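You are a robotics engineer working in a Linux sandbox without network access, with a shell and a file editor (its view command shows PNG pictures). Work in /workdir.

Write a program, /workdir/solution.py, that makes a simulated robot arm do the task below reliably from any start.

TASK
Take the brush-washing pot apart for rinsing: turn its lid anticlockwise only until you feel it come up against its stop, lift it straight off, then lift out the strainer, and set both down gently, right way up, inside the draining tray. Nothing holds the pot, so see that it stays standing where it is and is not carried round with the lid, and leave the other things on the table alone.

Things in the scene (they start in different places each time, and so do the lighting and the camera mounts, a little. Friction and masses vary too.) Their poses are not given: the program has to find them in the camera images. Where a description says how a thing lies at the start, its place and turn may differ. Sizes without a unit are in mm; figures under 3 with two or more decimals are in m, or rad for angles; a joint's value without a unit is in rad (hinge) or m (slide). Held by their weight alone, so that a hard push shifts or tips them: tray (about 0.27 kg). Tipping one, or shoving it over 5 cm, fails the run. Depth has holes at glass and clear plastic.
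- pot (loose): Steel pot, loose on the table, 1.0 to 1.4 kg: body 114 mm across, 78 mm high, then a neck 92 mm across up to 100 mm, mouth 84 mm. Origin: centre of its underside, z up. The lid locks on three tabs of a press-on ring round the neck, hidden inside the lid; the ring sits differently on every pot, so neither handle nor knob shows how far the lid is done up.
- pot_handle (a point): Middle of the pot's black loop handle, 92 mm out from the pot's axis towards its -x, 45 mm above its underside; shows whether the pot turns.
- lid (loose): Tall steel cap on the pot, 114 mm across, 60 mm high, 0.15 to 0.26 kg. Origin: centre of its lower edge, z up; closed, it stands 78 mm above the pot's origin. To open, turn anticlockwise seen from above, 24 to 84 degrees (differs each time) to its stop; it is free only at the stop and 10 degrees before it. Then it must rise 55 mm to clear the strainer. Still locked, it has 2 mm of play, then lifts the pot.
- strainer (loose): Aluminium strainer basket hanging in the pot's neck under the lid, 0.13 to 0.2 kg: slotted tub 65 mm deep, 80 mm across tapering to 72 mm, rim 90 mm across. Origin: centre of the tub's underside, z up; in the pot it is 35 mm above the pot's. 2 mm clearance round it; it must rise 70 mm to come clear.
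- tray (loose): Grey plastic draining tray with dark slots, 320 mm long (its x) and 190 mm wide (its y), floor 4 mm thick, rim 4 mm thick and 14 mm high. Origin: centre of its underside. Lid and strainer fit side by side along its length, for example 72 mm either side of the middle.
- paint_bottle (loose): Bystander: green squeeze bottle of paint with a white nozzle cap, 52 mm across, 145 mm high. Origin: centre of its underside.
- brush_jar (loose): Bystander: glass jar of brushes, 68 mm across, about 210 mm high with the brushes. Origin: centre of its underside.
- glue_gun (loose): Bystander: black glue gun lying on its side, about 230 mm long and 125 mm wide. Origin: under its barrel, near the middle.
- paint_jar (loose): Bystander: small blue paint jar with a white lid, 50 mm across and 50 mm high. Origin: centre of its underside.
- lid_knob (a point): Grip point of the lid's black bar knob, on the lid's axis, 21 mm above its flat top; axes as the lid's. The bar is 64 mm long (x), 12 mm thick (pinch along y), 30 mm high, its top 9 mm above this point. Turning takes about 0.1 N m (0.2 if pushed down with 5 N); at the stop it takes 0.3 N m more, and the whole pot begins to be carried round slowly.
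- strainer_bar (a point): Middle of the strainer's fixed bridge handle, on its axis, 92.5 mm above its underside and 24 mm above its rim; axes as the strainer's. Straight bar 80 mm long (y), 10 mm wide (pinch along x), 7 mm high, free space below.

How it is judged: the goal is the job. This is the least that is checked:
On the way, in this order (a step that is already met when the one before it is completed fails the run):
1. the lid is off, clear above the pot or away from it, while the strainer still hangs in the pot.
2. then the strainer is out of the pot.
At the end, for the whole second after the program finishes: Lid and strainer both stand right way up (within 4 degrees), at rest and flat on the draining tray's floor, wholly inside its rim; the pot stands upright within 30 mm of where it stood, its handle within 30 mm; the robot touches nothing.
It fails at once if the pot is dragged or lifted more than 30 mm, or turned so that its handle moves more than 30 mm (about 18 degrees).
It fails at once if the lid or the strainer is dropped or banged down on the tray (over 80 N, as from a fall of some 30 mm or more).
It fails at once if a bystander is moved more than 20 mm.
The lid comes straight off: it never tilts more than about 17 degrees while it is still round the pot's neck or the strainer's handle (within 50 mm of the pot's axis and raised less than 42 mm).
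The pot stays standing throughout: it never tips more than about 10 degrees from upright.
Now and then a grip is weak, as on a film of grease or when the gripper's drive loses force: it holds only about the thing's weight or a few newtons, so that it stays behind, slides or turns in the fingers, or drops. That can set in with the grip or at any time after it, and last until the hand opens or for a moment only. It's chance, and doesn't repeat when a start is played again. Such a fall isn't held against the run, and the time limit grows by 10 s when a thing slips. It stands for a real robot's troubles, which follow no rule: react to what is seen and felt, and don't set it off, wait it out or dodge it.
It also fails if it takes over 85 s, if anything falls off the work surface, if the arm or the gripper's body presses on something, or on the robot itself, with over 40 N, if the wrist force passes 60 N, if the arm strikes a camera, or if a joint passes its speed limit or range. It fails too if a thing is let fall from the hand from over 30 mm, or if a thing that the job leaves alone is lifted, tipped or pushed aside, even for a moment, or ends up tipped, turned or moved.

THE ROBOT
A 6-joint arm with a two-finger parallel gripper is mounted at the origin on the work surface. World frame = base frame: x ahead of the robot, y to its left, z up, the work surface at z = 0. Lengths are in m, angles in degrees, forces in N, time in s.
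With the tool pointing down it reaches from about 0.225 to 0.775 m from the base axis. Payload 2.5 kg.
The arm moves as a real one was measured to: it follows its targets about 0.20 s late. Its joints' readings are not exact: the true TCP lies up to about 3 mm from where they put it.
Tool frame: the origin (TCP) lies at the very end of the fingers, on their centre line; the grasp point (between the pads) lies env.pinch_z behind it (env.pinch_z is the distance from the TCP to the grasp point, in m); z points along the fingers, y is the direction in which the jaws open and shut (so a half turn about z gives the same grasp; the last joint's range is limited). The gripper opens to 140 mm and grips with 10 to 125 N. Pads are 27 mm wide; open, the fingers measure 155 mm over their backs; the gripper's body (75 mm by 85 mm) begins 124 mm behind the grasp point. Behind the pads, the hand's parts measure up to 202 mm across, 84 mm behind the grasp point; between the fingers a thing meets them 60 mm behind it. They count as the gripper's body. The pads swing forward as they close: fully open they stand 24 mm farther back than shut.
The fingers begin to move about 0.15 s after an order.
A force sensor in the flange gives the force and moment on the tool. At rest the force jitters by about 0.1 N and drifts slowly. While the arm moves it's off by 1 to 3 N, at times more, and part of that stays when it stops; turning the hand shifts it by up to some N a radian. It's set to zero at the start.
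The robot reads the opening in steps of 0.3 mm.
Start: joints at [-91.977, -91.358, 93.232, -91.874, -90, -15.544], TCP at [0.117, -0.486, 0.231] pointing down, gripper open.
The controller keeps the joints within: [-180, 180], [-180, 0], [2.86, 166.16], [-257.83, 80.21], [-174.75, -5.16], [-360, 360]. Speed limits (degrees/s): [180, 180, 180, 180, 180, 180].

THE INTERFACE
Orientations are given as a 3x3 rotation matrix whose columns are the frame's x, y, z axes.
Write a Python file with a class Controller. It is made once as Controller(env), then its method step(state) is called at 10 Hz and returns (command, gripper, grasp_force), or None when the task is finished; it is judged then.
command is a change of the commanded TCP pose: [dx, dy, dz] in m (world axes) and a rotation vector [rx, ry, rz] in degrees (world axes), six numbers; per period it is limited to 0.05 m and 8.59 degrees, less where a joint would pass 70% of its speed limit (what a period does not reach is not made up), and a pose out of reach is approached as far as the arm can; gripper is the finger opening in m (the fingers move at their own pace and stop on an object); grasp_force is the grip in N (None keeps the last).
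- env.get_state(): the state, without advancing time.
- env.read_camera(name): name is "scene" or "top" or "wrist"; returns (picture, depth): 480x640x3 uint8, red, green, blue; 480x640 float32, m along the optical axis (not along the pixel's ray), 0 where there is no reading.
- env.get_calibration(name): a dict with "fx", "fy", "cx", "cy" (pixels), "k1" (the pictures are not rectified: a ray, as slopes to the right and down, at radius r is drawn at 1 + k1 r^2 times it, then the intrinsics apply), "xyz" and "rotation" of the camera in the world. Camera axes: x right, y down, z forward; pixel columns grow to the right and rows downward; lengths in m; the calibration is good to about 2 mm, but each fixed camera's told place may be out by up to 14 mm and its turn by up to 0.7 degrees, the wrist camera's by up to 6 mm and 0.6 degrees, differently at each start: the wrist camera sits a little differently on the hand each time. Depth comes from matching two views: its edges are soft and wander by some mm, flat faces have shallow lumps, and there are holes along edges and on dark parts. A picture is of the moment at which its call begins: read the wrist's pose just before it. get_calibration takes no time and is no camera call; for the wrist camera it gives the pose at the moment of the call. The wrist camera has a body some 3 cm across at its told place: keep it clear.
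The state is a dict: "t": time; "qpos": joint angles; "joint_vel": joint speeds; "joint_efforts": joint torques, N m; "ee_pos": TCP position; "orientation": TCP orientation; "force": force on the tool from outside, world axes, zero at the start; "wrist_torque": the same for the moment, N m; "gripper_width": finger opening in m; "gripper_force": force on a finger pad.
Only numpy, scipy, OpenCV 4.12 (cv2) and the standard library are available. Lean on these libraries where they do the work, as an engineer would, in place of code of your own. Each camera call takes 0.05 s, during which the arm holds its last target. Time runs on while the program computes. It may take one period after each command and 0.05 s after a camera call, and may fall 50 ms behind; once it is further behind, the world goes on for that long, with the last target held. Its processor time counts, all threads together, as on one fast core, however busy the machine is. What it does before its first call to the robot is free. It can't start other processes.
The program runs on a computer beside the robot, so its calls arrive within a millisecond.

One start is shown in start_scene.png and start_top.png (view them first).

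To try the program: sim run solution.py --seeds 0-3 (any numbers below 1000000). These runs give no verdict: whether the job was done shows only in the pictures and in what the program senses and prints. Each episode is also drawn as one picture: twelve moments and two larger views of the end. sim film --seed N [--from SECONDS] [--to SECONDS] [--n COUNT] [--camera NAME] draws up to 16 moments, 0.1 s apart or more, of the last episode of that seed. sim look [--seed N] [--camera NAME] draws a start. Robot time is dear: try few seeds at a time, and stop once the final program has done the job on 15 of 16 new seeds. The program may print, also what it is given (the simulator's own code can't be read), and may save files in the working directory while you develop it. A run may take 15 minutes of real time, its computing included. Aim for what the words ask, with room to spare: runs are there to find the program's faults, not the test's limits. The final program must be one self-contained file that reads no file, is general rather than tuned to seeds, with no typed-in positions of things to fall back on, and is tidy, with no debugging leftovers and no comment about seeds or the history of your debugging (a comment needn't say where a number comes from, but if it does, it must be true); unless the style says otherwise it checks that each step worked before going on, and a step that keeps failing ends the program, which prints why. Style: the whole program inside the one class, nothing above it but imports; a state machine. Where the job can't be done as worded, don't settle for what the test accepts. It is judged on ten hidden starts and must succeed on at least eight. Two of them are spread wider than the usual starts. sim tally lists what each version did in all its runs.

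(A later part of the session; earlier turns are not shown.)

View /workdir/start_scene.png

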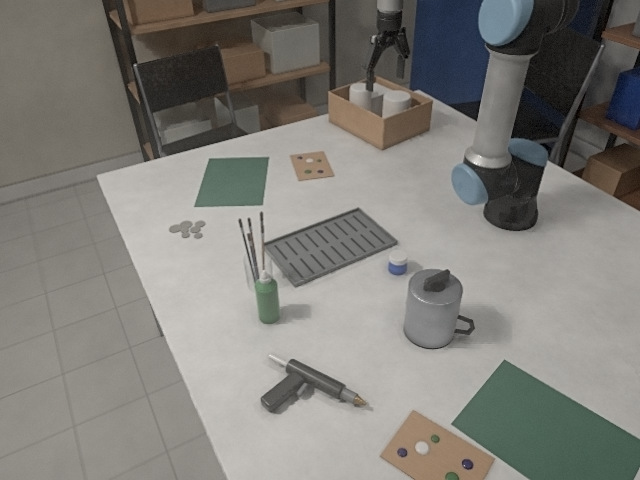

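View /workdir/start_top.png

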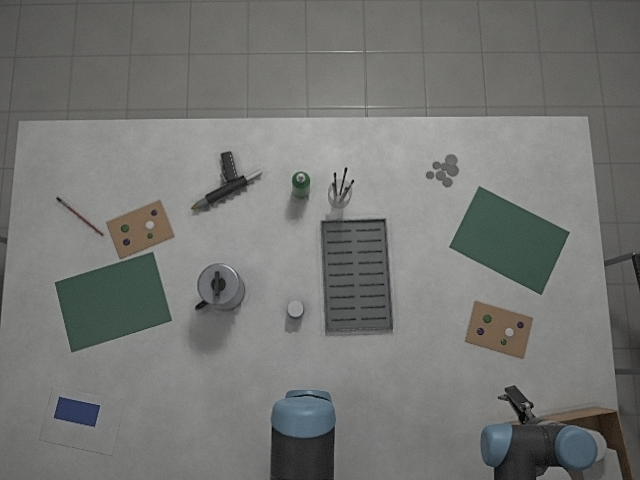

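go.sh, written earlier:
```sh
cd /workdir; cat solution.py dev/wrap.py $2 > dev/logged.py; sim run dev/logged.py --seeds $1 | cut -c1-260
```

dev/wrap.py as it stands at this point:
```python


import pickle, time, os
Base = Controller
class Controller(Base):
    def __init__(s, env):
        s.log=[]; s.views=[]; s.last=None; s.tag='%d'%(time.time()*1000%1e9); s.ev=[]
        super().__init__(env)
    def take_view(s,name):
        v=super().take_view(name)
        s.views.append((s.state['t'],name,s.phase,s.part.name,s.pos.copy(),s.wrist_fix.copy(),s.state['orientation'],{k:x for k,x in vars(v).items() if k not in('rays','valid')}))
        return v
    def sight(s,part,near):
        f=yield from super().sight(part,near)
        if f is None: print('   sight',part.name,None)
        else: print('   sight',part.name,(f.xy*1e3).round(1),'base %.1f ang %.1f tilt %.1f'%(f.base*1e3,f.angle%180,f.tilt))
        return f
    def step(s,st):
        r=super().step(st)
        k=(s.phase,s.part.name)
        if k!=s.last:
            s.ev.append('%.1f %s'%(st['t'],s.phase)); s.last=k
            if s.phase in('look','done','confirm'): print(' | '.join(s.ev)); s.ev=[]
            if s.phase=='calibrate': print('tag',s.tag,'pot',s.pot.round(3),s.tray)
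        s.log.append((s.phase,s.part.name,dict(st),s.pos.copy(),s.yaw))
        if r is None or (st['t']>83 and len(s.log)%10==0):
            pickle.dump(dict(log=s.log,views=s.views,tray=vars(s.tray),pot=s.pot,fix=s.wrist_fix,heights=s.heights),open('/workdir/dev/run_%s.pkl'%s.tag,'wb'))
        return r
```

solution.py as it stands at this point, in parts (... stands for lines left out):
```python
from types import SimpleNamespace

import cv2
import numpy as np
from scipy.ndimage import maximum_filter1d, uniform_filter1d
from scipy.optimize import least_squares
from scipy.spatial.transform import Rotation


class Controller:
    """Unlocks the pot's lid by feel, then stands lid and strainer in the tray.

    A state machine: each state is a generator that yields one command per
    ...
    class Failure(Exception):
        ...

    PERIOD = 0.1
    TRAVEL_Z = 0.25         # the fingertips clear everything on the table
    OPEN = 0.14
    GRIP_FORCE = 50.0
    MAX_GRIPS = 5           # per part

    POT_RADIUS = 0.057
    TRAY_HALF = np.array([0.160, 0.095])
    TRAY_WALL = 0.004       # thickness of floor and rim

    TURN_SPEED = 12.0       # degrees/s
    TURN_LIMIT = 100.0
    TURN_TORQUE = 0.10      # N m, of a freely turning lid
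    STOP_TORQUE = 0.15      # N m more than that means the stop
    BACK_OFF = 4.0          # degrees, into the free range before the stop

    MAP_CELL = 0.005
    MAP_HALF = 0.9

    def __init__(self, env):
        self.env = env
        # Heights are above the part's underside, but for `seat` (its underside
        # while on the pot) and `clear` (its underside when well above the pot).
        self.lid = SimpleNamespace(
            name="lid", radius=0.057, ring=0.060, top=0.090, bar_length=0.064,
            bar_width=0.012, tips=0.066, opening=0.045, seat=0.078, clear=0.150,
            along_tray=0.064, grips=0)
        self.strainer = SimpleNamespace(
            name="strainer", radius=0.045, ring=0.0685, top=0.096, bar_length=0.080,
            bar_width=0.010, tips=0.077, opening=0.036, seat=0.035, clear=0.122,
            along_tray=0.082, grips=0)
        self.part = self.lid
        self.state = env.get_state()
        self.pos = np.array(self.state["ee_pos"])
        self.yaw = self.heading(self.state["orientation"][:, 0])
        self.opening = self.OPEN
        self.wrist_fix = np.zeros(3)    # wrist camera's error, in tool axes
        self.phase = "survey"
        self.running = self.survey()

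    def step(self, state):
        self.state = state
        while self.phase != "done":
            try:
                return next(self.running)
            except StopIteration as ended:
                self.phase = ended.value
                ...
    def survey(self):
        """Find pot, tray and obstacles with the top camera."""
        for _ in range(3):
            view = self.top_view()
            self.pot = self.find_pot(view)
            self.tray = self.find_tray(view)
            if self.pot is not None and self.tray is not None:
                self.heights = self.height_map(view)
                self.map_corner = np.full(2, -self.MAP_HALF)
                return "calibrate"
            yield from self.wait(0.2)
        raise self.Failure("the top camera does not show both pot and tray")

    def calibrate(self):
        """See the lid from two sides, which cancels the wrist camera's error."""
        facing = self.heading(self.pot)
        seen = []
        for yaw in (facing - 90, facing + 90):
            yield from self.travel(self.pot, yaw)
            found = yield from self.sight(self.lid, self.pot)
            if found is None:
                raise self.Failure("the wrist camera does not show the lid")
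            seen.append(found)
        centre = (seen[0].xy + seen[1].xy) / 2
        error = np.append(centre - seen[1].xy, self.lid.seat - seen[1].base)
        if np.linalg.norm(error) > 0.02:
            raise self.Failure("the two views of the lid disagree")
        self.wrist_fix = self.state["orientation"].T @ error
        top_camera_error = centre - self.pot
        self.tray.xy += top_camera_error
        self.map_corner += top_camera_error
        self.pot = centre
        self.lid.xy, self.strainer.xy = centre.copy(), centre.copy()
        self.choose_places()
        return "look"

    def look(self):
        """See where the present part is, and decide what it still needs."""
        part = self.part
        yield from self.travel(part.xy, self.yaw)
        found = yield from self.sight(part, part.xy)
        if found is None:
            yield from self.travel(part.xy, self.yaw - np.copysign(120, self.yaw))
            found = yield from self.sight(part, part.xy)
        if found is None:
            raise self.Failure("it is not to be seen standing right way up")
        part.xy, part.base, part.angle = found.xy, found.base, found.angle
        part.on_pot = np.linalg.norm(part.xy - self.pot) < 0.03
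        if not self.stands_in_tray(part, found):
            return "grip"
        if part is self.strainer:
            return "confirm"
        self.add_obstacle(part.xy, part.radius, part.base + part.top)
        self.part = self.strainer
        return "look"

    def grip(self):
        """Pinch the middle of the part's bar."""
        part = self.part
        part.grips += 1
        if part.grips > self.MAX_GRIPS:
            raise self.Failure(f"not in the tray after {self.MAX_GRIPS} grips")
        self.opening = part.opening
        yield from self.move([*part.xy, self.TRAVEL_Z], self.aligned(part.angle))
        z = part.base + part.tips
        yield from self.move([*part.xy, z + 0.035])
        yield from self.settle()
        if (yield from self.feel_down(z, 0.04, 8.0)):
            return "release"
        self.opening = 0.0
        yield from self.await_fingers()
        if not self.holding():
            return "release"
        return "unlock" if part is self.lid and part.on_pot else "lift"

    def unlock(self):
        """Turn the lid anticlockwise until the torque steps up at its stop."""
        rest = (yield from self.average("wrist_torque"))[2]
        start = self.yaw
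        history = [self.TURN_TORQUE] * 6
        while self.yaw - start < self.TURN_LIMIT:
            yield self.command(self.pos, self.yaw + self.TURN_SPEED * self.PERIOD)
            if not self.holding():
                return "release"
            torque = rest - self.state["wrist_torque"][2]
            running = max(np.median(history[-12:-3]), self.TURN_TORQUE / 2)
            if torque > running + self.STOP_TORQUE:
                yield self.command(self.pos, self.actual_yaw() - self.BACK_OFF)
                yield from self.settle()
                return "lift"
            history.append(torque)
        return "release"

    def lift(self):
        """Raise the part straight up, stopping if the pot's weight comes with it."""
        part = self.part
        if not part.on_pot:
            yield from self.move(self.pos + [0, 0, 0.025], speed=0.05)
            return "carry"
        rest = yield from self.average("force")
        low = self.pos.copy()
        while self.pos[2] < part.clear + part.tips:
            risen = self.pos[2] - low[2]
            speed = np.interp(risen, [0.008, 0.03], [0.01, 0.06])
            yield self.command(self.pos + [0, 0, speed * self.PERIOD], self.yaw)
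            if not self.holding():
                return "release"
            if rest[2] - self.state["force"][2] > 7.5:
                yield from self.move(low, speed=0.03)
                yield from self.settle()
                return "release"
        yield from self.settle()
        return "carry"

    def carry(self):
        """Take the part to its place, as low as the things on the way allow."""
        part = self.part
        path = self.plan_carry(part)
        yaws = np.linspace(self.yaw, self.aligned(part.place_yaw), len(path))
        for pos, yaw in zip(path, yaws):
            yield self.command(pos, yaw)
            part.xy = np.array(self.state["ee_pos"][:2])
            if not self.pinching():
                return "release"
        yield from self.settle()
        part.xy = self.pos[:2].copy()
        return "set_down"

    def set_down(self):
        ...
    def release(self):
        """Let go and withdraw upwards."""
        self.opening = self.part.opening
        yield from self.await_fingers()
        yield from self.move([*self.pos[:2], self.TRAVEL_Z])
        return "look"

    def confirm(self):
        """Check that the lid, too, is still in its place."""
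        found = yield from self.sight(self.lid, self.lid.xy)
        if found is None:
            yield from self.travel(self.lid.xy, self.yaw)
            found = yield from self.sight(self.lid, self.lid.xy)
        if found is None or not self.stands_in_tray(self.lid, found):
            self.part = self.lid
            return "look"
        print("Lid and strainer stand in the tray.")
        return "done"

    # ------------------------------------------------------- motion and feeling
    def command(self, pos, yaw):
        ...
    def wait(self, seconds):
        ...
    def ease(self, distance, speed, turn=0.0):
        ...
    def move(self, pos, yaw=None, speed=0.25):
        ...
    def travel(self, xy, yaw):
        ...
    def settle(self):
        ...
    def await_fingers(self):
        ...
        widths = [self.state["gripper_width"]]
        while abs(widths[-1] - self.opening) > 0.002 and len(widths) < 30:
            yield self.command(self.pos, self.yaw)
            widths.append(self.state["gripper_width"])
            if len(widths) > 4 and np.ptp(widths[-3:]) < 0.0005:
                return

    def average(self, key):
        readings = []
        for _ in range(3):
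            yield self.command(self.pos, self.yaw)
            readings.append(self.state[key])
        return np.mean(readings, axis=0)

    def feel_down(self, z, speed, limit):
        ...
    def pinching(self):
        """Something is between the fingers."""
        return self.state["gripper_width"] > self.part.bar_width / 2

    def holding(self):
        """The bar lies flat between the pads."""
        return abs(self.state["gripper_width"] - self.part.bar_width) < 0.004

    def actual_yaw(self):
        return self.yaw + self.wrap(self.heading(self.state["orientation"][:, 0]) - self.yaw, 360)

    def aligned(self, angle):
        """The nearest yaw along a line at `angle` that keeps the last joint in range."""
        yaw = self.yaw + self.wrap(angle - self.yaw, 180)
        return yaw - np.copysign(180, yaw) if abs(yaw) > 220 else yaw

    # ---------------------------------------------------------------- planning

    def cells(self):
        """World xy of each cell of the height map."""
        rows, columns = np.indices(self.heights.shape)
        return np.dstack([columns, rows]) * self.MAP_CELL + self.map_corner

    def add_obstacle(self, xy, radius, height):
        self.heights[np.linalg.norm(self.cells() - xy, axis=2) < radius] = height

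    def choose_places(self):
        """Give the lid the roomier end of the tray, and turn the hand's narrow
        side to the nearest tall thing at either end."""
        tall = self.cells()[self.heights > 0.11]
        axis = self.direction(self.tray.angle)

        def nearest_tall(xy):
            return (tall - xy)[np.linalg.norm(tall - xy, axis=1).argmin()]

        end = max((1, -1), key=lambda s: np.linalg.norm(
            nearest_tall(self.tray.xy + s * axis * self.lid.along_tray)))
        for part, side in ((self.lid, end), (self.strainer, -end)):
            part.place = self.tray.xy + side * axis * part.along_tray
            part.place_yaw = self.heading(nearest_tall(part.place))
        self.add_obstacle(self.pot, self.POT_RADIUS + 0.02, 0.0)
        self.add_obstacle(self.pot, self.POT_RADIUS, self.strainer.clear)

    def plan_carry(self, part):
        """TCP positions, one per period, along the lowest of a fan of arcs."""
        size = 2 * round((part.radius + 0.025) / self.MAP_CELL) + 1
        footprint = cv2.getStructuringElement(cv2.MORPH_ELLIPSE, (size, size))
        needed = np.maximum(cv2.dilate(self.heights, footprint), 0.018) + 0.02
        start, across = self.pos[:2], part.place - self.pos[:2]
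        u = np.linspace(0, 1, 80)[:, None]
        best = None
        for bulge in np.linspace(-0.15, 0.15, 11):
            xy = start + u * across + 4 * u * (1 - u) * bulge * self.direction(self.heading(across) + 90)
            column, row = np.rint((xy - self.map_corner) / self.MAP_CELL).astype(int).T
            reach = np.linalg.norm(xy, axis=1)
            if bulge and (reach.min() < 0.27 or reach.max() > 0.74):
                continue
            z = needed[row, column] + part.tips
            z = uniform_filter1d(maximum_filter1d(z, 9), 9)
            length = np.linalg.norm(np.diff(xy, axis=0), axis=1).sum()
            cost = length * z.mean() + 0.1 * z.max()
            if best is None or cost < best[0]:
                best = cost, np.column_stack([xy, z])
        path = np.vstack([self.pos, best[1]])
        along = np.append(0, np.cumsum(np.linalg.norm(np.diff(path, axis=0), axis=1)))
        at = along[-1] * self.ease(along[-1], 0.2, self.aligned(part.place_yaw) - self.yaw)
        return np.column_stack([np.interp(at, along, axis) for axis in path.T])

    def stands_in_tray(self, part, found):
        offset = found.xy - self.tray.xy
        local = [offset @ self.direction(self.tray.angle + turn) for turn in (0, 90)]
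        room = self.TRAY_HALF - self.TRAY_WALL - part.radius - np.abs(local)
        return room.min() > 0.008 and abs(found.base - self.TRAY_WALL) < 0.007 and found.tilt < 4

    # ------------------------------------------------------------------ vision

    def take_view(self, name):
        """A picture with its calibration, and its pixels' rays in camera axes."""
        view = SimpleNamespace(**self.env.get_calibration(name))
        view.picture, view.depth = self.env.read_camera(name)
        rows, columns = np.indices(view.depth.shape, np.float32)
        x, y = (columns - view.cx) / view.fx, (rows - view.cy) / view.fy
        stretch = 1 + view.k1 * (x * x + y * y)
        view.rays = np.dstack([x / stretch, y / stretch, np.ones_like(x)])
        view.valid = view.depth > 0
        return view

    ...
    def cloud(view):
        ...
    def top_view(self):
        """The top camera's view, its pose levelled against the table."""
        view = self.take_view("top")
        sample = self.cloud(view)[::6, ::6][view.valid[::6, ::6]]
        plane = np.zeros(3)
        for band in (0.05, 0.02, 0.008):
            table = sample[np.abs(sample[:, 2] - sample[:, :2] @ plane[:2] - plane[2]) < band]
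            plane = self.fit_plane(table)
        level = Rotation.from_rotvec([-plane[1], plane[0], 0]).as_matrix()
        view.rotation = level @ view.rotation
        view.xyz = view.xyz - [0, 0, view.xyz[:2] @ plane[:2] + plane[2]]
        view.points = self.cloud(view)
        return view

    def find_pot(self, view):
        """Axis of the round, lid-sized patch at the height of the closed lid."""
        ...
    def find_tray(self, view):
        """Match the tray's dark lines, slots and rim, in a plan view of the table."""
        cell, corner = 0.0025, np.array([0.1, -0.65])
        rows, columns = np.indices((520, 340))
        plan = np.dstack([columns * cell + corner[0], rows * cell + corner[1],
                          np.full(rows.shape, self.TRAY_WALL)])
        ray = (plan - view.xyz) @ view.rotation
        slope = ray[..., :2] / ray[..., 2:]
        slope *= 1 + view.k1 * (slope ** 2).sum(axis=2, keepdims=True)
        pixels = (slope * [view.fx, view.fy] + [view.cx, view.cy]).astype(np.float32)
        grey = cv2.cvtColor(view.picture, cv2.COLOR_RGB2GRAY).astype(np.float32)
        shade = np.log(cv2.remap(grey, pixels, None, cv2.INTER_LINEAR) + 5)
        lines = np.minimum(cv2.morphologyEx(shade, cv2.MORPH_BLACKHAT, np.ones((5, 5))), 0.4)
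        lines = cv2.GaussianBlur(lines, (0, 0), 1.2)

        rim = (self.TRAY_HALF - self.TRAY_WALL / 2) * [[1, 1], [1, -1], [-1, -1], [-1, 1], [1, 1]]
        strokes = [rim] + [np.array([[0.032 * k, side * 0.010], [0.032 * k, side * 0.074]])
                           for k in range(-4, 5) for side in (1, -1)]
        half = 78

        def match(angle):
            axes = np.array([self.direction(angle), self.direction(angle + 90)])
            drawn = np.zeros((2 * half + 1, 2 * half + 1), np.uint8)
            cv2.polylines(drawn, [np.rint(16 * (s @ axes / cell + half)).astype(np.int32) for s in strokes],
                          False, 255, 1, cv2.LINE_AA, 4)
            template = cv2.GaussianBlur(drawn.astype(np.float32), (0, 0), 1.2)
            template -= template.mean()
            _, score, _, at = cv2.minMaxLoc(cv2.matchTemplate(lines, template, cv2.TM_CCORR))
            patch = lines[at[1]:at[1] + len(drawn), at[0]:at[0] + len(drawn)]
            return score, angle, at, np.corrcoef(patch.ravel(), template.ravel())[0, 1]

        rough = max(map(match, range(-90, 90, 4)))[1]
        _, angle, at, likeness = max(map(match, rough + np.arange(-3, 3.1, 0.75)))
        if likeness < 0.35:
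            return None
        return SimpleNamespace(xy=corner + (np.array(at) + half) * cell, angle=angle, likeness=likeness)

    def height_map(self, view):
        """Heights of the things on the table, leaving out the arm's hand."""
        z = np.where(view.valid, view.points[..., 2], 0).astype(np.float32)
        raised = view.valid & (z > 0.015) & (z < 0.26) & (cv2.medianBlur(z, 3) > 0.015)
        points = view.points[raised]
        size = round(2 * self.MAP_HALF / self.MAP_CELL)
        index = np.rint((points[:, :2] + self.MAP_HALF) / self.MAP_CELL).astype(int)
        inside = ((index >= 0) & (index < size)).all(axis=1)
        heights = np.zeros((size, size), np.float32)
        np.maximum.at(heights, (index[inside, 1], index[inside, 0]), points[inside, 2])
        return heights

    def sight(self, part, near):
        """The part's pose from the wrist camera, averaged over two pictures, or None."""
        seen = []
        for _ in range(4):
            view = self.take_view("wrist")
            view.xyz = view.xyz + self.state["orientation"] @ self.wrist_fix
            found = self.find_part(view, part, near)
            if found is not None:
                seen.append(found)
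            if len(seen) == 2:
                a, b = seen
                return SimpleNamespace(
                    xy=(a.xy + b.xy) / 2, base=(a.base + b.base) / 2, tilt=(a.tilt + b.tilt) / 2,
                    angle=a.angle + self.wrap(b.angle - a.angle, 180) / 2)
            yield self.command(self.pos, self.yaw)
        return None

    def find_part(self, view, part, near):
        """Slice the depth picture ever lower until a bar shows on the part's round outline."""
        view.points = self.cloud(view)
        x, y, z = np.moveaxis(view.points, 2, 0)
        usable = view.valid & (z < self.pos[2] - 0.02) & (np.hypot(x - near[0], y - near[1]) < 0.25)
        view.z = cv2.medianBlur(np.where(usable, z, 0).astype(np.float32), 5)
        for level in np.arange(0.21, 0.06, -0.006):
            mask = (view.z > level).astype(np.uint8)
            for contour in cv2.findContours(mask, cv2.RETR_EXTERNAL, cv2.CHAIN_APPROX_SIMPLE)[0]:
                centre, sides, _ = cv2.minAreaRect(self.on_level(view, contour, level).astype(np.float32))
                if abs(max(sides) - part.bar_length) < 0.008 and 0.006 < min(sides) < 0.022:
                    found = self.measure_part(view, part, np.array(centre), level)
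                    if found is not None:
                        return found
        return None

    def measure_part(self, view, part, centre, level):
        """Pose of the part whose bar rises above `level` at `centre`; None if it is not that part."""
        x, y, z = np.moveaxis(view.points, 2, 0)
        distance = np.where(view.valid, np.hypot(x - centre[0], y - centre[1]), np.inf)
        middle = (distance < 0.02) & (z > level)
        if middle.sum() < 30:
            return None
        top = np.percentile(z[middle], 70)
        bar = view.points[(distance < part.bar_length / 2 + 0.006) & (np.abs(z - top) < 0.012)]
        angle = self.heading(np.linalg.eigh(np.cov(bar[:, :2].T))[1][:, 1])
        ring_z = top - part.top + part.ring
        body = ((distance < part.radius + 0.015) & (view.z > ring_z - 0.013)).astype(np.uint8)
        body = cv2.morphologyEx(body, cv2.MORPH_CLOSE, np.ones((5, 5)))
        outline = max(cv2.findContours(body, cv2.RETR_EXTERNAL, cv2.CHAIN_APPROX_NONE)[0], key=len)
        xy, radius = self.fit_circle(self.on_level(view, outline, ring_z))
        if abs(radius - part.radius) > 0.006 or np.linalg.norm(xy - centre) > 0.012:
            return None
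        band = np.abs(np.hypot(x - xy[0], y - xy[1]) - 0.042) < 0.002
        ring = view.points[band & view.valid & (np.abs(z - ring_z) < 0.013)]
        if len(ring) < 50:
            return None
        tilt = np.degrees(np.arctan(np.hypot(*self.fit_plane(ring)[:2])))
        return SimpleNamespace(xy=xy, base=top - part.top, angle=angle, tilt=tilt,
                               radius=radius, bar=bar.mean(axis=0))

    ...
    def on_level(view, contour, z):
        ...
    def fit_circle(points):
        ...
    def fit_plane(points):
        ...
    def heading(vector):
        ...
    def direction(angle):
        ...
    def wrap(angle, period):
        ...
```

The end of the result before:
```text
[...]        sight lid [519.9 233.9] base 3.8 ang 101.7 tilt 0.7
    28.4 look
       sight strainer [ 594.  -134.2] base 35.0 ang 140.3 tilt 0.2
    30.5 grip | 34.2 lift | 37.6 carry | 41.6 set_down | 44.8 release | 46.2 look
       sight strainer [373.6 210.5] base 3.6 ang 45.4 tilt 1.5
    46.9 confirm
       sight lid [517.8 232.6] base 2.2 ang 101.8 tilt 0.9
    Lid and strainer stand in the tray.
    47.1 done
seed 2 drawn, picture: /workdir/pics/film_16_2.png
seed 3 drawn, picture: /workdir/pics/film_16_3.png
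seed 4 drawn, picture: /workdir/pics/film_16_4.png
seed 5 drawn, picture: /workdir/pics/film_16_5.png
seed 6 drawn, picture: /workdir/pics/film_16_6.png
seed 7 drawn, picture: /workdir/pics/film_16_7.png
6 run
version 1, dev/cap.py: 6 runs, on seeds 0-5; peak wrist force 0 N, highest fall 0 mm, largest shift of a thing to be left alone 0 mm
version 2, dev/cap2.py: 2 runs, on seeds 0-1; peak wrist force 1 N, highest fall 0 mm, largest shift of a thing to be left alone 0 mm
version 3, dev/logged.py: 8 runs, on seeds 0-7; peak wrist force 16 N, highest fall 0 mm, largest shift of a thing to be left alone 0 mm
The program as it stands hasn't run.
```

```bash
cd /workdir; cat > dev/o.py <<'E'
import sys,glob,pickle,numpy as np,cv2
sys.path.insert(0,'.')
from solution import Controller as C
from types import SimpleNamespace as NS
class Env:
    def get_state(s): return dict(ee_pos=np.zeros(3),orientation=np.eye(3))
    def get_calibration(s,n): return {k:x for k,x in s.v.items() if k in('fx','fy','cx','cy','k1','xyz','rotation')}
    def read_camera(s,n): return s.v['picture'],s.v['depth']
def mk(v):
    e=Env();e.v=v;return C(e)
if __name__=='__main__':
  O=[]
  for f in sorted(glob.glob('dev/run_*.pkl')):
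    try:d=pickle.load(open(f,'rb'))
    except Exception as e: continue
    t,n,ph,pn,pos,fix,R,v=[x for x in d['views'] if x[2]=='look' and x[3]=='lid'][-1]
    c=mk(v);w=c.take_view('wrist');w.xyz=w.xyz+R@fix;tr=c.find_tray(w)
    L=[(st['wrist_torque'][2]) for ph,pn,st,p,y in d['log'] if ph=='unlock'];L=np.mean(L[:3])-np.array(L);k=L.argmax()
    print(f,None if tr is None else (((tr.xy-d['tray']['xy'])*1e3).round(1),tr.angle-d['tray']['angle'],round(tr.likeness,2)),'tq',L[5:10].max().round(2),L[k-6:k+2].round(2))
    h=cv2.applyColorMap(np.clip(d['heights']/.22*255,0,255).astype('u1'),cv2.COLORMAP_TURBO)
    for ph,pn,st,p,y in d['log']:
        if ph=='carry': cv2.circle(h,tuple(((p[:2]+.9)/.005).astype(int)),0,(255,255,255))
    O.append(cv2.resize(h[90:270,220:360],None,fx=2.3,fy=2.3,interpolation=0))
  cv2.imwrite('dev/a.png',np.hstack(O[-6:]))
  t,n,ph,pn,pos,fix,R,v=[x for x in d['views'] if x[3]=='strainer'][0]
  t,n,ph,pn,pos,fix,R,v2=d['views'][-1]
  T=[]
  for v in (v,v2):
    c=mk(v);w=c.take_view('wrist');z=c.cloud(w)[...,2];h=cv2.applyColorMap(np.clip(z/.15*255,0,255).astype('u1'),cv2.COLORMAP_TURBO);h[~w.valid]=0
    T.append(np.hstack([v['picture'][...,::-1],h]))
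  cv2.imwrite('dev/b.png',np.vstack(T))
E
python3 dev/o.py
```

View /workdir/dev/a.png

View /workdir/dev/b.png

```text
dev/run_217581226.pkl (array([-2.6, -1.4]), np.float64(-0.75), np.float64(0.71)) tq 0.13 [0.11 0.11 0.12 0.11 0.1  0.12 0.46 0.44]
dev/run_217581227.pkl (array([-4.6,  0.5]), np.float64(0.0), np.float64(0.72)) tq 0.1 [ 0.18  0.18  0.18  0.18  0.17  0.35  0.49 -0.04]
dev/run_217638930.pkl (array([-3.4,  1.9]), np.float64(-1.5), np.float64(0.73)) tq 0.11 [0.1  0.1  0.09 0.1  0.12 0.15 0.54 0.47]
dev/run_217643006.pkl (array([-6.6, -0.5]), np.float64(-0.75), np.float64(0.71)) tq 0.11 [0.05 0.05 0.05 0.04 0.02 0.07 0.4  0.35]
dev/run_217644094.pkl (array([ 0. , -0.7]), np.float64(-0.75), np.float64(0.76)) tq 0.08 [0.08 0.08 0.09 0.08 0.1  0.15 0.4  0.37]
```

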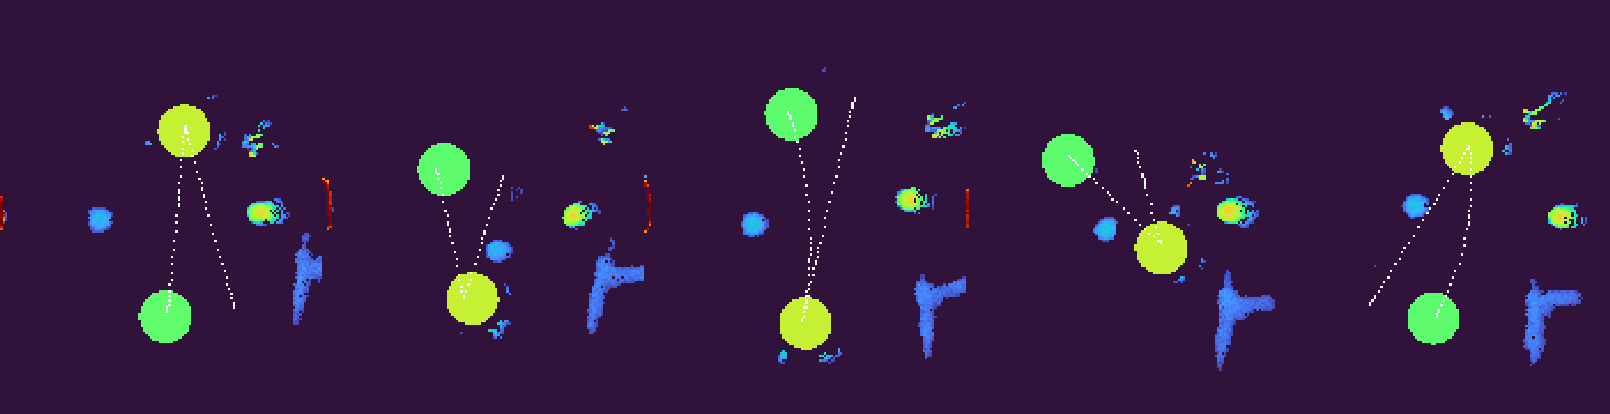

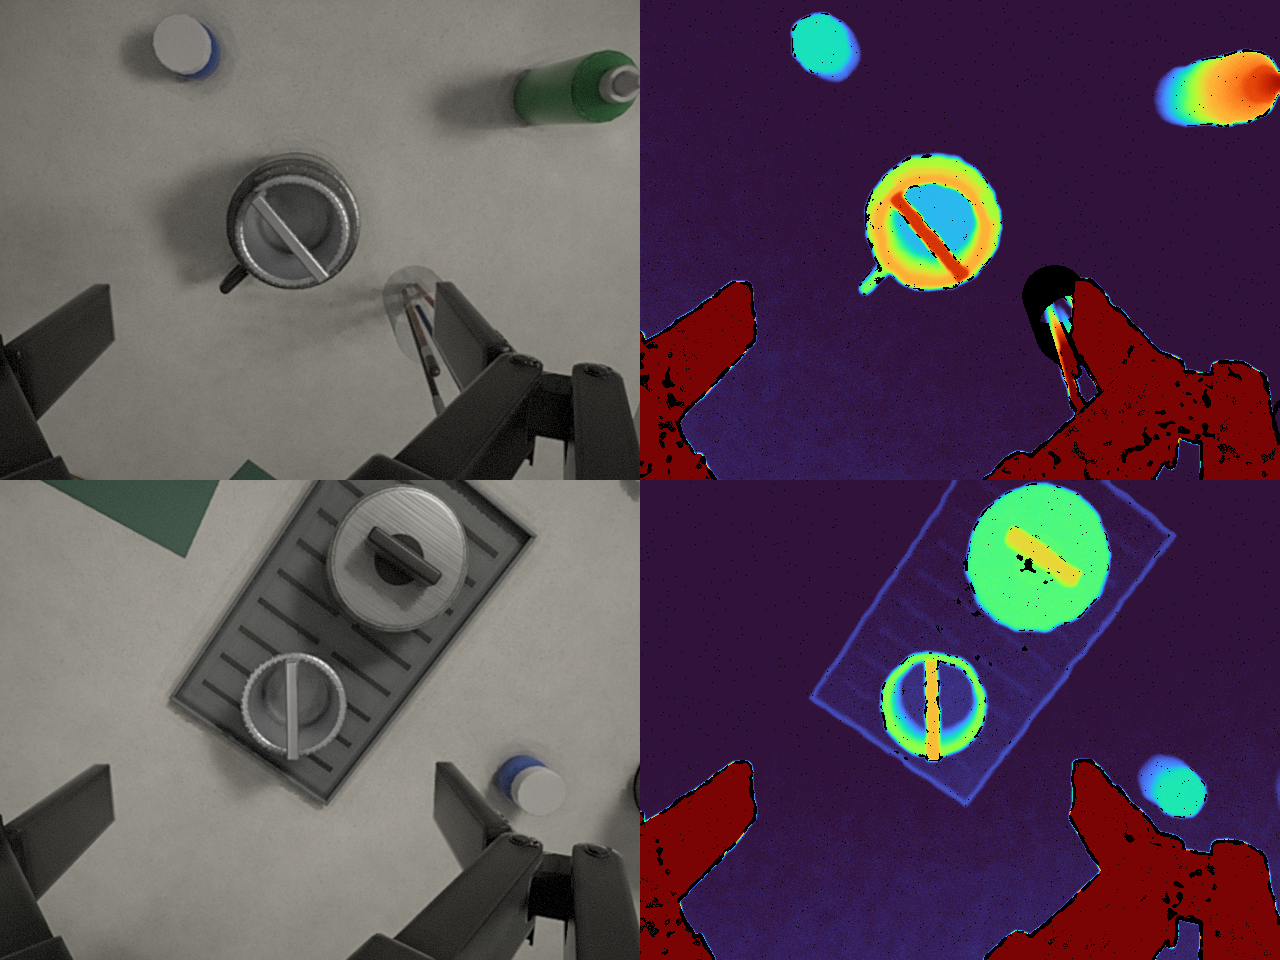

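```bash
cd /workdir; cat > dev/ed.py <<'E'
import re
s=open('solution.py').read()
def rep(a,b):
    global s
    assert s.count(a)==1,(s.count(a),a)
    s=s.replace(a,b)
def between(a,b,new):
    global s
    i=s.index(a);j=s.index(b,i)
    s=s[:i]+new+s[j:]
rep("from scipy.spatial.transform","from scipy.spatial import cKDTree\nfrom scipy.spatial.transform")
between("    POT_RADIUS = 0.057","        self.part = self.lid\n        self.state",'''    POT_RADIUS = 0.057
    POT_HEIGHT = 0.100
    HANDLE_REACH = 0.105
    HANDLE_HEIGHT = 0.070
    TRAY_HALF = np.array([0.160, 0.095])
    TRAY_WALL = 0.004       # thickness of floor and rim
    TRAY_HEIGHT = 0.014
    TALLEST = 0.215
    CLEARANCE = 0.030       # under a carried part: more than it can slide in the fingers

    TURN_SPEED = 12.0       # degrees/s
    TURN_LIMIT = 94.0
    TURN_TORQUE = 0.10      # N m, of a freely turning lid
    STOP_STEP = 0.14        # a sudden rise by this much is the stop,
    STOP_TORQUE = 0.32      # and so is this much in all
    BACK_OFF = 4.0          # degrees, into the free range before the stop
    SNAG_FORCE = 7.0        # N: more than a part weighs, less than the pot does

    MAP_CELL = 0.005
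    MAP_HALF = 0.9

    def __init__(self, env):
        self.env = env
        # Above the part's underside: `ring` (lid's top, strainer's rim), `top` (of
        # its bar) and `tips` (the fingertips when gripping). Above the table: `seat`
        # (its underside on the pot) and `pot_top` (what it has to clear there).
        self.lid = SimpleNamespace(
            name="lid", radius=0.057, ring=0.060, top=0.090, tips=0.066, seat=0.078,
            pot_top=0.131, bar_length=0.064, opening=0.045, along_tray=0.064,
            locked=True, grips=0)
        self.strainer = SimpleNamespace(
            name="strainer", radius=0.045, ring=0.0685, top=0.096, tips=0.074, seat=0.035,
            pot_top=self.POT_HEIGHT, bar_length=0.080, opening=0.036, along_tray=0.078,
            locked=False, grips=0)
''')
rep('''                self.heights = self.height_map(view)
                self.map_corner = np.full(2, -self.MAP_HALF)
''','''                self.map_corner = np.full(2, -self.MAP_HALF)
                self.heights, self.tall = self.find_obstacles(view)
''')
rep("(facing - 90, facing + 90)","(facing + 45, facing - 135)")
rep("        self.map_corner += top_camera_error\n","        self.map_corner += top_camera_error\n        self.tall += top_camera_error\n")
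between("    def look(self):","    def carry(self):",'''    def look(self):
        """See where the present part is, and decide what it still needs."""
        part = self.part
        found = yield from self.locate(part)
        part.xy, part.base, part.angle = found.xy, found.base, found.angle
        part.on_pot = np.linalg.norm(part.xy - self.pot) < 0.03 and part.base > 0.02
        if not self.in_place(part, found):
            return "grip"
        if part is self.strainer:
            return "confirm"
        self.add_obstacle(part.xy, part.radius, part.base + part.top)
        self.part = self.strainer
        return "look"

    def grip(self):
        """Pinch the middle of the part's bar, zeroing the force sensor just before."""
        part = self.part
        part.grips += 1
        if part.grips > self.MAX_GRIPS:
            raise self.Failure(f"not in the tray after {self.MAX_GRIPS} grips")
        self.opening = part.opening
        yield from self.move([*part.xy, self.TRAVEL_Z], self.aligned(part.angle))
        z = part.base + part.tips
        yield from self.move([*part.xy, z + 0.035])
        yield from self.settle()
        if (yield from self.feel_down(z, 0.04, 8.0)):
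            return "release"
        self.free_force, self.free_torque = yield from self.vertical_load()
        self.opening = 0.0
        yield from self.await_fingers()
        self.pinch_width = self.state["gripper_width"]
        if not (self.pinching() and self.pinch_width < 0.014 and self.holding()):
            return "release"
        return "unlock" if part.locked else "lift"

    def unlock(self):
        """Turn the lid anticlockwise until the torque steps up at its stop."""
        start = self.yaw
        history = [self.TURN_TORQUE] * 6
        while self.yaw - start < self.TURN_LIMIT:
            yield self.command(self.pos, self.yaw + self.TURN_SPEED * self.PERIOD)
            if not self.holding():
                yield self.command(self.pos, self.actual_yaw())
                return "release"
            torque = self.free_torque - self.state["wrist_torque"][2]
            if torque > min(np.median(history[-12:-3]) + self.STOP_STEP, self.STOP_TORQUE):
                yield self.command(self.pos, self.actual_yaw() - self.BACK_OFF)
                yield from self.settle()
                self.lid.locked = False
                return "lift"
            history.append(torque if self.yaw - start > 5 else self.TURN_TORQUE)
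        raise self.Failure(f"no stop felt within {self.TURN_LIMIT:.0f} degrees")

    def lift(self):
        """Raise the part straight up, watching that it comes along and the pot does not."""
        part = self.part
        self.lift_from = self.pos[2]
        goal = part.pot_top + self.CLEARANCE + part.tips if part.on_pot else 0.0
        goal = max(goal, self.lift_from + 0.025)
        ring_start = self.ring_below_tips()
        periods = 0
        while self.pos[2] < goal:
            speed = np.interp(self.pos[2] - self.lift_from, [0.008, 0.03], [0.012, 0.08])
            yield self.command([*self.pos[:2], min(goal, self.pos[2] + speed * self.PERIOD)], self.yaw)
            periods += 1
            if self.free_force - self.state["force"][2] > self.SNAG_FORCE:
                part.locked = part is self.lid and part.on_pot
                return "put_back"
            if not self.holding():
                return "put_back"
            if periods % 3 == 0 and self.ring_below_tips() - ring_start > 0.007:
                return "put_back"
        yield from self.settle()
        return "carry"

    def put_back(self):
        """Lower a part that snags or slips to where it was, for a fresh grip."""
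        yield self.command(self.state["ee_pos"], self.yaw)
        if self.pinching():
            slid = self.lift_from + 0.025
            if not (yield from self.feel_down(slid, 0.06, 4.0, self.free_force)):
                yield from self.feel_down(self.lift_from, 0.015, 3.0, self.free_force)
        return "release"

''')
between("    def confirm(self):",'        print("Lid and',"""    def confirm(self):
        \"\"\"Check that the lid, too, is still in its place.\"\"\"
        found = yield from self.sight(self.lid, self.lid.xy)
        if found is None or not self.in_place(self.lid, found):
            self.part = self.lid
            if not self.in_place(self.lid, (yield from self.locate(self.lid))):
                return "look"
""")
between("    def average(self","    def actual_yaw",'''    def vertical_load(self):
        """Mean force along, and moment about, the vertical, with the arm at rest."""
        readings = []
        for _ in range(3):
            yield self.command(self.pos, self.yaw)
            readings.append([self.state["force"][2], self.state["wrist_torque"][2]])
        return np.mean(readings, axis=0)

    def feel_down(self, z, speed, limit, rest=None):
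        """Descend to z; True, and stopped short, if the force rose `limit` above `rest`."""
        rest = self.state["force"][2] if rest is None else rest
        while self.state["ee_pos"][2] > z + 0.0005:
            target = max(z, self.pos[2] - speed * self.PERIOD)
            arrived = target == self.pos[2]
            yield self.command([*self.pos[:2], target], self.yaw)
            if self.state["force"][2] - rest > limit:
                yield self.command([*self.pos[:2], self.state["ee_pos"][2]], self.yaw)
                return True
            if arrived and np.abs(self.state["joint_vel"]).max() < 0.2:
                break
        return False

    def pinching(self):
        """Something is between the fingers."""
        return self.state["gripper_width"] > 0.003

    def holding(self):
        """The pads press on the bar, which lies between them as it was gripped."""
        return (abs(self.state["gripper_width"] - self.pinch_width) < 0.002
                and self.state["gripper_force"] > self.GRIP_FORCE / 4)

''')
rep('''        return yaw - np.copysign(180, yaw) if abs(yaw) > 220 else yaw''','''        twist = yaw - self.heading(self.pos)
        return yaw - np.copysign(180, twist) if not -310 < twist < 210 else yaw''')
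between("    def cells(self):","    # ------------------------------------------------------------------ vision",'''    def add_obstacle(self, xy, radius, height):
        rows, columns = np.indices(self.heights.shape)
        cells = np.dstack([columns, rows]) * self.MAP_CELL + self.map_corner
        inside = np.linalg.norm(cells - xy, axis=2) < radius
        self.heights[inside] = np.maximum(self.heights[inside], height)

    def choose_places(self):
        """Give the lid the roomier end of the tray, and turn the hand's narrow
        side to the nearest tall thing at either end."""
        tall = cKDTree(self.tall)
        axis = self.direction(self.tray.angle)
        end = max((1, -1), key=lambda s: tall.query(self.tray.xy + s * axis * self.lid.along_tray)[0])
        for part, side in ((self.lid, end), (self.strainer, -end)):
            part.place = self.tray.xy + side * axis * part.along_tray
            distance, nearest = tall.query(part.place)
            part.place_yaw = self.heading(self.tall[nearest] - part.place) if distance < 0.16 else None

    def plan_carry(self, part, turn):
        """TCP positions, one per period, along the lowest of a fan of arcs."""
        size = 2 * round((part.radius + 0.022) / self.MAP_CELL) + 1
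        footprint = cv2.getStructuringElement(cv2.MORPH_ELLIPSE, (size, size))
        below = np.maximum(cv2.dilate(self.heights, footprint), self.TRAY_HEIGHT)
        tall = cKDTree(self.tall)
        start, across = self.pos[:2], part.place - self.pos[:2]
        aside = self.direction(self.heading(across) + 90)
        u = np.linspace(0, 1, 80)[:, None]
        best = None
        for bulge in 0.03 * np.arange(-5, 6):
            xy = start + u * across + 4 * u * (1 - u) * bulge * aside
            reach = np.linalg.norm(xy, axis=1)
            if bulge and (reach.min() < 0.27 or reach.max() > max(0.74, reach[0], reach[-1])):
                continue
            column, row = np.rint((xy - self.map_corner) / self.MAP_CELL).astype(int).T
            z = below[row, column]
            over_pot = np.linalg.norm(xy - self.pot, axis=1) < self.POT_RADIUS + part.radius + 0.01
            z[over_pot] = np.maximum(z[over_pot], part.pot_top)
            gap = tall.query(xy)[0]
            z[gap < min(0.11, gap[0], gap[-1]) - 0.005] = self.TALLEST
            z = uniform_filter1d(maximum_filter1d(z, 9), 9) + self.CLEARANCE + part.tips
            length = np.linalg.norm(np.diff(xy, axis=0), axis=1).sum()
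            cost = length * z.mean() + 0.1 * z.max()
            if best is None or cost < best[0]:
                best = cost, np.column_stack([xy, z])
        path = np.vstack([self.pos, best[1]])
        along = np.append(0, np.cumsum(np.linalg.norm(np.diff(path, axis=0), axis=1)))
        at = along[-1] * self.ease(along[-1], 0.22, turn)
        return np.column_stack([np.interp(at, along, axis) for axis in path.T])

    def in_place(self, part, found):
        """The part stands flat and well inside the tray; the lid leaves the strainer room."""
        offset = found.xy - self.tray.xy
        local = [offset @ self.direction(self.tray.angle + turn) for turn in (0, 90)]
        room = (self.TRAY_HALF - self.TRAY_WALL - part.radius - np.abs(local)).min()
        if part is self.lid:
            room = min(room, np.linalg.norm(found.xy - self.strainer.place)
                       - self.lid.radius - self.strainer.radius)
        return room > 0.012 and abs(found.base - self.TRAY_WALL) < 0.007 and found.tilt < 4

''')
rep('''        path = self.plan_carry(part)
        yaws = np.linspace(self.yaw, self.aligned(part.place_yaw), len(path))
        for pos, yaw in zip(path, yaws):
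''','''        turn = 0.0 if part.place_yaw is None else self.aligned(part.place_yaw) - self.yaw
        path = self.plan_carry(part, turn)
        for pos, yaw in zip(path, self.yaw + np.linspace(0, turn, len(path))):
''')
rep("        self.choose_places()\n","        self.add_obstacle(centre, self.HANDLE_REACH, self.HANDLE_HEIGHT)\n        self.choose_places()\n")
between("    def height_map(self","    def sight(self",'''    def find_obstacles(self, view):
        """A height map of the low things, and xy points of the tall ones.

        Glass leaves holes in the depth and thin brushes read too low, so holes
        and whatever is higher than a low thing count as the tallest there is.
        """
        z = np.where(view.valid, view.points[..., 2], 0).astype(np.float32)
        points = view.points[(z > 0.015) & (z < 0.26) & (cv2.medianBlur(z, 3) > 0.015)]
        holes = cv2.morphologyEx((~view.valid).astype(np.uint8), cv2.MORPH_OPEN, np.ones((4, 4)))
        glass = self.on_level(view, np.argwhere(holes)[:, None, ::-1], 0.05)
        tall = np.vstack([points[points[:, 2] > 0.075, :2], glass])
        tall = tall[np.linalg.norm(tall - self.pot, axis=1) > self.POT_RADIUS + 0.025]
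        low = points[(points[:, 2] <= 0.075) & (np.abs(points[:, :2]) < self.MAP_HALF - 0.01).all(axis=1)]
        column, row = np.rint((low[:, :2] - self.map_corner) / self.MAP_CELL).astype(int).T
        heights = np.zeros((round(2 * self.MAP_HALF / self.MAP_CELL),) * 2)
        np.maximum.at(heights, (row, column), low[:, 2])
        return heights, tall

    def wrist_view(self):
        view = self.take_view("wrist")
        view.xyz = view.xyz + self.state["orientation"] @ self.wrist_fix
        view.points = self.cloud(view)
        return view

    def ring_below_tips(self):
        """How far the gripped part's ring lies below the fingertips; NaN if unseen."""
        state = self.env.get_state()
        view = self.wrist_view()
        x, y, below = ((view.points[view.valid] - state["ee_pos"]) @ state["orientation"]).T
        ring = (np.abs(np.hypot(x, y) - 0.042) < 0.002) & (x > 0.02) & (np.abs(y) > 0.012)
        return np.percentile(below[ring], 30) if ring.sum() > 30 else np.nan

    def locate(self, part):
        """Find the part from straight above it, starting where it was last known."""
        yaw = self.yaw
        for _ in range(4):
            yield from self.travel(part.xy, yaw)
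            found = yield from self.sight(part, part.xy)
            if found is None:
                yaw -= np.copysign(90, yaw)
            elif np.linalg.norm(found.xy - part.xy) < 0.025:
                return found
            else:
                part.xy = found.xy
        raise self.Failure("it is not to be seen standing right way up")

''')
rep('''            view = self.take_view("wrist")
            view.xyz = view.xyz + self.state["orientation"] @ self.wrist_fix
            found = self.find_part(view, part, near)
''','''            found = self.find_part(self.wrist_view(), part, near)
''')
rep('''        view.points = self.cloud(view)
        x, y, z = np.moveaxis(view.points, 2, 0)
        usable = view.valid & (z < self.pos[2] - 0.02) & (np.hypot(x - near[0], y - near[1]) < 0.25)
        view.z = cv2.medianBlur(np.where(usable, z, 0).astype(np.float32), 5)
''','''        x, y, z = np.moveaxis(view.points, 2, 0)
        hand = cv2.dilate((view.valid & (z > self.pos[2] - 0.02)).astype(np.uint8), np.ones((11, 11)))
        view.valid &= (hand == 0) & (np.hypot(x - near[0], y - near[1]) < 0.25)
        view.z = cv2.medianBlur(np.where(view.valid, z, 0).astype(np.float32), 5)
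''')
rep('''        outline = max(cv2.findContours(body, cv2.RETR_EXTERNAL, cv2.CHAIN_APPROX_NONE)[0], key=len)
''','''        outline = max(cv2.findContours(body, cv2.RETR_EXTERNAL, cv2.CHAIN_APPROX_NONE)[0], key=len, default=[])
        if len(outline) < 100:
            return None
''')
rep('''        return SimpleNamespace(xy=xy, base=top - part.top, angle=angle, tilt=tilt,
                               radius=radius, bar=bar.mean(axis=0))''','''        if tilt > 4:
            xy = bar[:, :2].mean(axis=0)
        return SimpleNamespace(xy=xy, base=top - part.top, angle=angle, tilt=tilt)''')
rep("        top = np.percentile(z[middle], 70)\n","        top = np.percentile(z[middle], 70, method=\"nearest\")\n")
rep('''        angle = self.heading(np.linalg.eigh(np.cov(bar[:, :2].T))[1][:, 1])
''','')
rep('''        if tilt > 4:''','''        angle = self.heading(np.linalg.eigh(np.cov(bar[:, :2].T))[1][:, 1])
        if tilt > 4:''')
rep("if len(ring) < 50:","if len(ring) < 50 or len(bar) < 50:")
rep(", angle=angle, likeness=likeness)",", angle=angle)")
open('solution.py','w').write(s)
w=open('dev/wrap.py').read()
w=w.replace("s.tag='%d'%(time.time()*1000%1e9)","s.tag='%d'%(env.get_calibration('top')['xyz'][0]*1e7%1e4)+'_%d'%(time.time()%1e4);s.sag=[]")
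w=w.replace("heights=s.heights","heights=s.heights,tall=s.tall,corner=s.map_corner")
w=w.replace("    def step(s,st):","""    def ring_below_tips(s):
        r=super().ring_below_tips(); s.sag.append(round(float(r)*1e3,1)); s.views.pop(); return r
    def step(s,st):""")
w=w.replace("print(' | '.join(s.ev)); s.ev=[]","print(' | '.join(s.ev),s.sag or ''); s.ev=[]; s.sag=[]")
open('dev/wrap.py','w').write(w)
E
python3 dev/ed.py; mkdir -p dev/old; mv dev/run_* dev/old; bash dev/go.sh 4,5,8,9,10,11 
```

```text
seed 4: ran (45.32 s, 0.17 s of it while the program computed)
  peaks (forces smoothed over 0.04 s; joint_speed as a share of its limit): {'wrist_N': 10.51, 'joint_speed': 0.44}
  printed:
    tag 1437_7843 pot [0.578 0.162] namespace(xy=array([ 0.4625, -0.085 ]), angle=np.float64(-9.25))
       sight lid [578.5 163.1] base 74.3 ang 56.2 tilt 0.9
       sight lid [577.4 158.2] base 74.3 ang 56.3 tilt 0.1
    0.0 calibrate | 7.7 look 
       sight lid [578.1 160.5] base 77.9 ang 56.0 tilt 0.1
    8.2 grip | 11.4 unlock | 16.3 lift | 19.2 carry | 22.0 set_down | 25.3 release | 26.7 look [6.3, 6.2, 6.2, 6.2, 6.2, 6.2, 6.2, 6.2]
       sight lid [397.4 -74.6] base 4.0 ang 103.2 tilt 0.7
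    27.5 look 
       sight strainer [578.  159.7] base 35.1 ang 117.3 tilt 1.0
    29.4 grip | 32.8 lift | 35.8 carry | 38.3 set_down | 41.6 release | 43.0 look [7.0, 7.1, 7.2, 7.2, 7.3, 7.6, 7.6, 7.4]
       sight strainer [537.5 -97.2] base 4.1 ang 118.4 tilt 1.5
    43.8 confirm 
       sight lid [401.6 -74.6] base 4.8 ang 110.6 tilt 1.5
    Lid and strainer stand in the tray.
    44.0 done 
seed 5: ran (50.02 s, 0.17 s of it while the program computed)
  peaks (forces smoothed over 0.04 s; joint_speed as a share of its limit): {'wrist_N': 9.65, 'joint_speed': 0.44}
  printed:
    tag 8785_7843 pot [ 0.483 -0.132] namespace(xy=array([0.54  , 0.2825]), angle=np.float64(-14.0))
       sight lid [ 487.3 -128.5] base 75.6 ang 112.5 tilt 0.5
       sight lid [ 475.2 -133.2] base 75.5 ang 112.7 tilt 0.4
    0.0 calibrate | 6.7 look 
       sight lid [ 481.3 -131. ] base 78.0 ang 112.3 tilt 0.5
    7.2 grip | 11.9 unlock | 19.2 lift | 22.1 carry | 25.7 set_down | 29.0 release | 30.4 look [5.9, 5.8, 5.8, 5.8, 5.8, 5.8, 5.9, 5.9]
       sight lid [475.3 297.7] base 4.3 ang 7.7 tilt 0.6
    31.2 look 
       sight strainer [ 481.4 -131.2] base 35.0 ang 16.0 tilt 1.6
    33.5 grip | 36.8 lift | 39.8 carry | 43.3 set_down | 46.3 release | 47.7 look [6.5, 6.5, 6.6, 6.6, 6.7, 6.8, 6.8, 6.8]
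       sight strainer [612.8 263.9] base 4.5 ang 15.9 tilt 1.2
    48.5 confirm 
       sight lid [478.9 299.4] base 5.0 ang 7.1 tilt 0.8
    Lid and strainer stand in the tray.
    48.7 done 
seed 8: ran (49.96 s, 0.21 s of it while the program computed)
  peaks (forces smoothed over 0.04 s; joint_speed as a share of its limit): {'wrist_N': 7.74, 'joint_speed': 0.44}
  printed:
    tag 2483_7843 pot [0.496 0.221] namespace(xy=array([ 0.5   , -0.2125]), angle=np.float64(-3.5))
       sight lid [491.8 227.3] base 78.0 ang 0.8 tilt 0.7
       sight lid [494.7 225.9] base 78.1 ang 1.3 tilt 0.4
    0.0 calibrate | 7.8 look 
       sight lid [493.3 226.7] base 77.9 ang 1.4 tilt 0.5
    8.5 grip | 12.9 unlock | 17.9 lift | 20.8 carry | 24.8 set_down | 28.1 release | 29.5 look [5.2, 5.4, 5.3, 5.3, 5.4, 5.3, 5.3, 5.3]
       sight lid [ 432.4 -201. ] base 3.8 ang 48.9 tilt 0.8
    30.3 look 
       sight strainer [492.3 226.2] base 35.2 ang 11.0 tilt 0.6
    32.6 grip | 36.5 lift | 39.5 carry | 43.1 set_down | 46.2 release | 47.6 look [6.7, 6.9, 7.1, 7.7, 7.7, 10.0, 8.4, 8.5]
       sight strainer [ 577.2 -211.4] base 4.2 ang 5.0 tilt 0.7
    48.4 confirm 
       sight lid [ 435.6 -199.7] base 5.0 ang 48.9 tilt 0.6
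    Lid and strainer stand in the tray.
    48.6 done 
seed 9: ran (52.6 s, 0.15 s of it while the program computed)
  peaks (forces smoothed over 0.04 s; joint_speed as a share of its limit): {'wrist_N': 13.0, 'joint_speed': 0.44}
  printed:
    tag 4284_7843 pot [ 0.555 -0.188] namespace(xy=array([0.4825, 0.2125]), angle=np.float64(7.5))
       sight lid [ 540.9 -196.5] base 79.7 ang 95.8 tilt 0.2
       sight lid [ 532.7 -195.6] base 79.9 ang 96.6 tilt 0.8
    0.0 calibrate | 6.7 look 
       sight lid [ 536.6 -196.5] base 77.6 ang 96.2 tilt 0.7
    7.5 grip | 12.3 release | 13.3 look 
       sight lid [ 535.9 -196.3] base 77.7 ang 96.1 tilt 0.5
    14.1 grip | 17.3 unlock | 21.5 lift | 24.4 carry | 27.9 set_down | 31.2 release | 32.6 look [5.6, 5.5, 5.5, 5.6, 5.5, 5.6, 5.5, 5.5]
       sight lid [527. 212.] base 3.6 ang 134.2 tilt 0.6
    33.4 look 
       sight strainer [ 536.1 -197.4] base 35.0 ang 111.3 tilt 0.8
    35.5 grip | 39.2 lift | 42.2 carry | 45.6 set_down | 48.9 release | 50.3 look [7.0, 7.0, 7.1, 7.3, 7.4, 7.8, 7.7, 7.6]
       sight strainer [385.6 195.3] base 3.7 ang 111.8 tilt 0.6
    51.0 confirm 
       sight lid [524.4 209.6] base 2.6 ang 134.6 tilt 0.8
    Lid and strainer stand in the tray.
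    51.2 done 
seed 10: ran (49.09 s, 0.14 s of it while the program computed)
  peaks (forces smoothed over 0.04 s; joint_speed as a share of its limit): {'wrist_N': 13.18, 'joint_speed': 0.44}
  printed:
    tag 4830_7903 pot [0.586 0.142] namespace(xy=array([ 0.5 , -0.19]), angle=np.float64(9.25))
       sight lid [576.2 150.8] base 74.1 ang 29.9 tilt 0.9
       sight lid [587.  147.6] base 73.9 ang 30.3 tilt 0.3
    0.0 calibrate | 7.6 look 
       sight lid [581.5 149.2] base 78.0 ang 29.9 tilt 0.4
    8.4 grip | 12.2 unlock | 19.0 lift | 21.9 carry | 25.2 set_down | 28.6 release | 30.0 look [5.6, 5.5, 5.6, 5.5, 5.5, 5.6, 5.5, 5.5]
       sight lid [ 431.1 -190.9] base 3.5 ang 98.6 tilt 0.5
    30.7 look 
       sight strainer [581.7 148.4] base 35.1 ang 89.9 tilt 0.5
    32.8 grip | 36.2 lift | 39.2 carry | 42.1 set_down | 45.4 release | 46.8 look [6.5, 6.5, 6.8, 6.9, 7.3, 8.3, 7.9, 7.1]
       sight strainer [ 574.5 -169.5] base 4.1 ang 22.8 tilt 1.1
    47.5 confirm 
       sight lid [ 433.4 -190.5] base 4.9 ang 99.3 tilt 0.3
    Lid and strainer stand in the tray.
    47.7 done 
seed 11: ran (51.69 s, 0.14 s of it while the program computed)
  peaks (forces smoothed over 0.04 s; joint_speed as a share of its limit): {'wrist_N': 4.72, 'joint_speed': 0.44}
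  printed:
    tag 5967_7905 pot [0.496 0.291] namespace(xy=array([ 0.4675, -0.2775]), angle=np.float64(-10.75))
       sight lid [503.7 287.1] base 76.5 ang 65.3 tilt 0.8
       sight lid [499.4 293.8] base 76.5 ang 65.6 tilt 0.6
    0.0 calibrate | 7.9 look 
       sight lid [501.7 290.4] base 78.0 ang 66.1 tilt 0.5
    8.6 grip | 12.0 unlock | 17.6 lift | 20.5 carry | 25.3 set_down | 28.6 release | 30.0 look [6.1, 6.2, 6.2, 6.2, 6.2, 6.2, 6.1, 6.2]
       sight lid [ 407.5 -264.5] base 4.2 ang 119.7 tilt 1.1
    30.7 look 
       sight strainer [501.4 289.3] base 35.1 ang 84.2 tilt 1.1
    33.5 grip | 37.4 lift | 40.4 carry | 44.9 set_down | 48.0 release | 49.4 look [7.6, 7.7, 8.6, 9.3, 10.3, 13.7, 12.4, 11.6]
       sight strainer [ 548.6 -289.2] base 4.4 ang 83.4 tilt 1.6
    50.1 confirm 
       sight lid [ 411.2 -263.7] base 7.2 ang 122.3 tilt 1.2
    Lid and strainer stand in the tray.
    50.3 done 
seed 4 drawn, picture: /workdir/pics/film_22_4.png
seed 5 drawn, picture: /workdir/pics/film_22_5.png
seed 8 drawn, picture: /workdir/pics/film_22_8.png
seed 9 drawn, picture: /workdir/pics/film_22_9.png
seed 10 drawn, picture: /workdir/pics/film_22_10.png
seed 11 drawn, picture: /workdir/pics/film_22_11.png
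6 run
```

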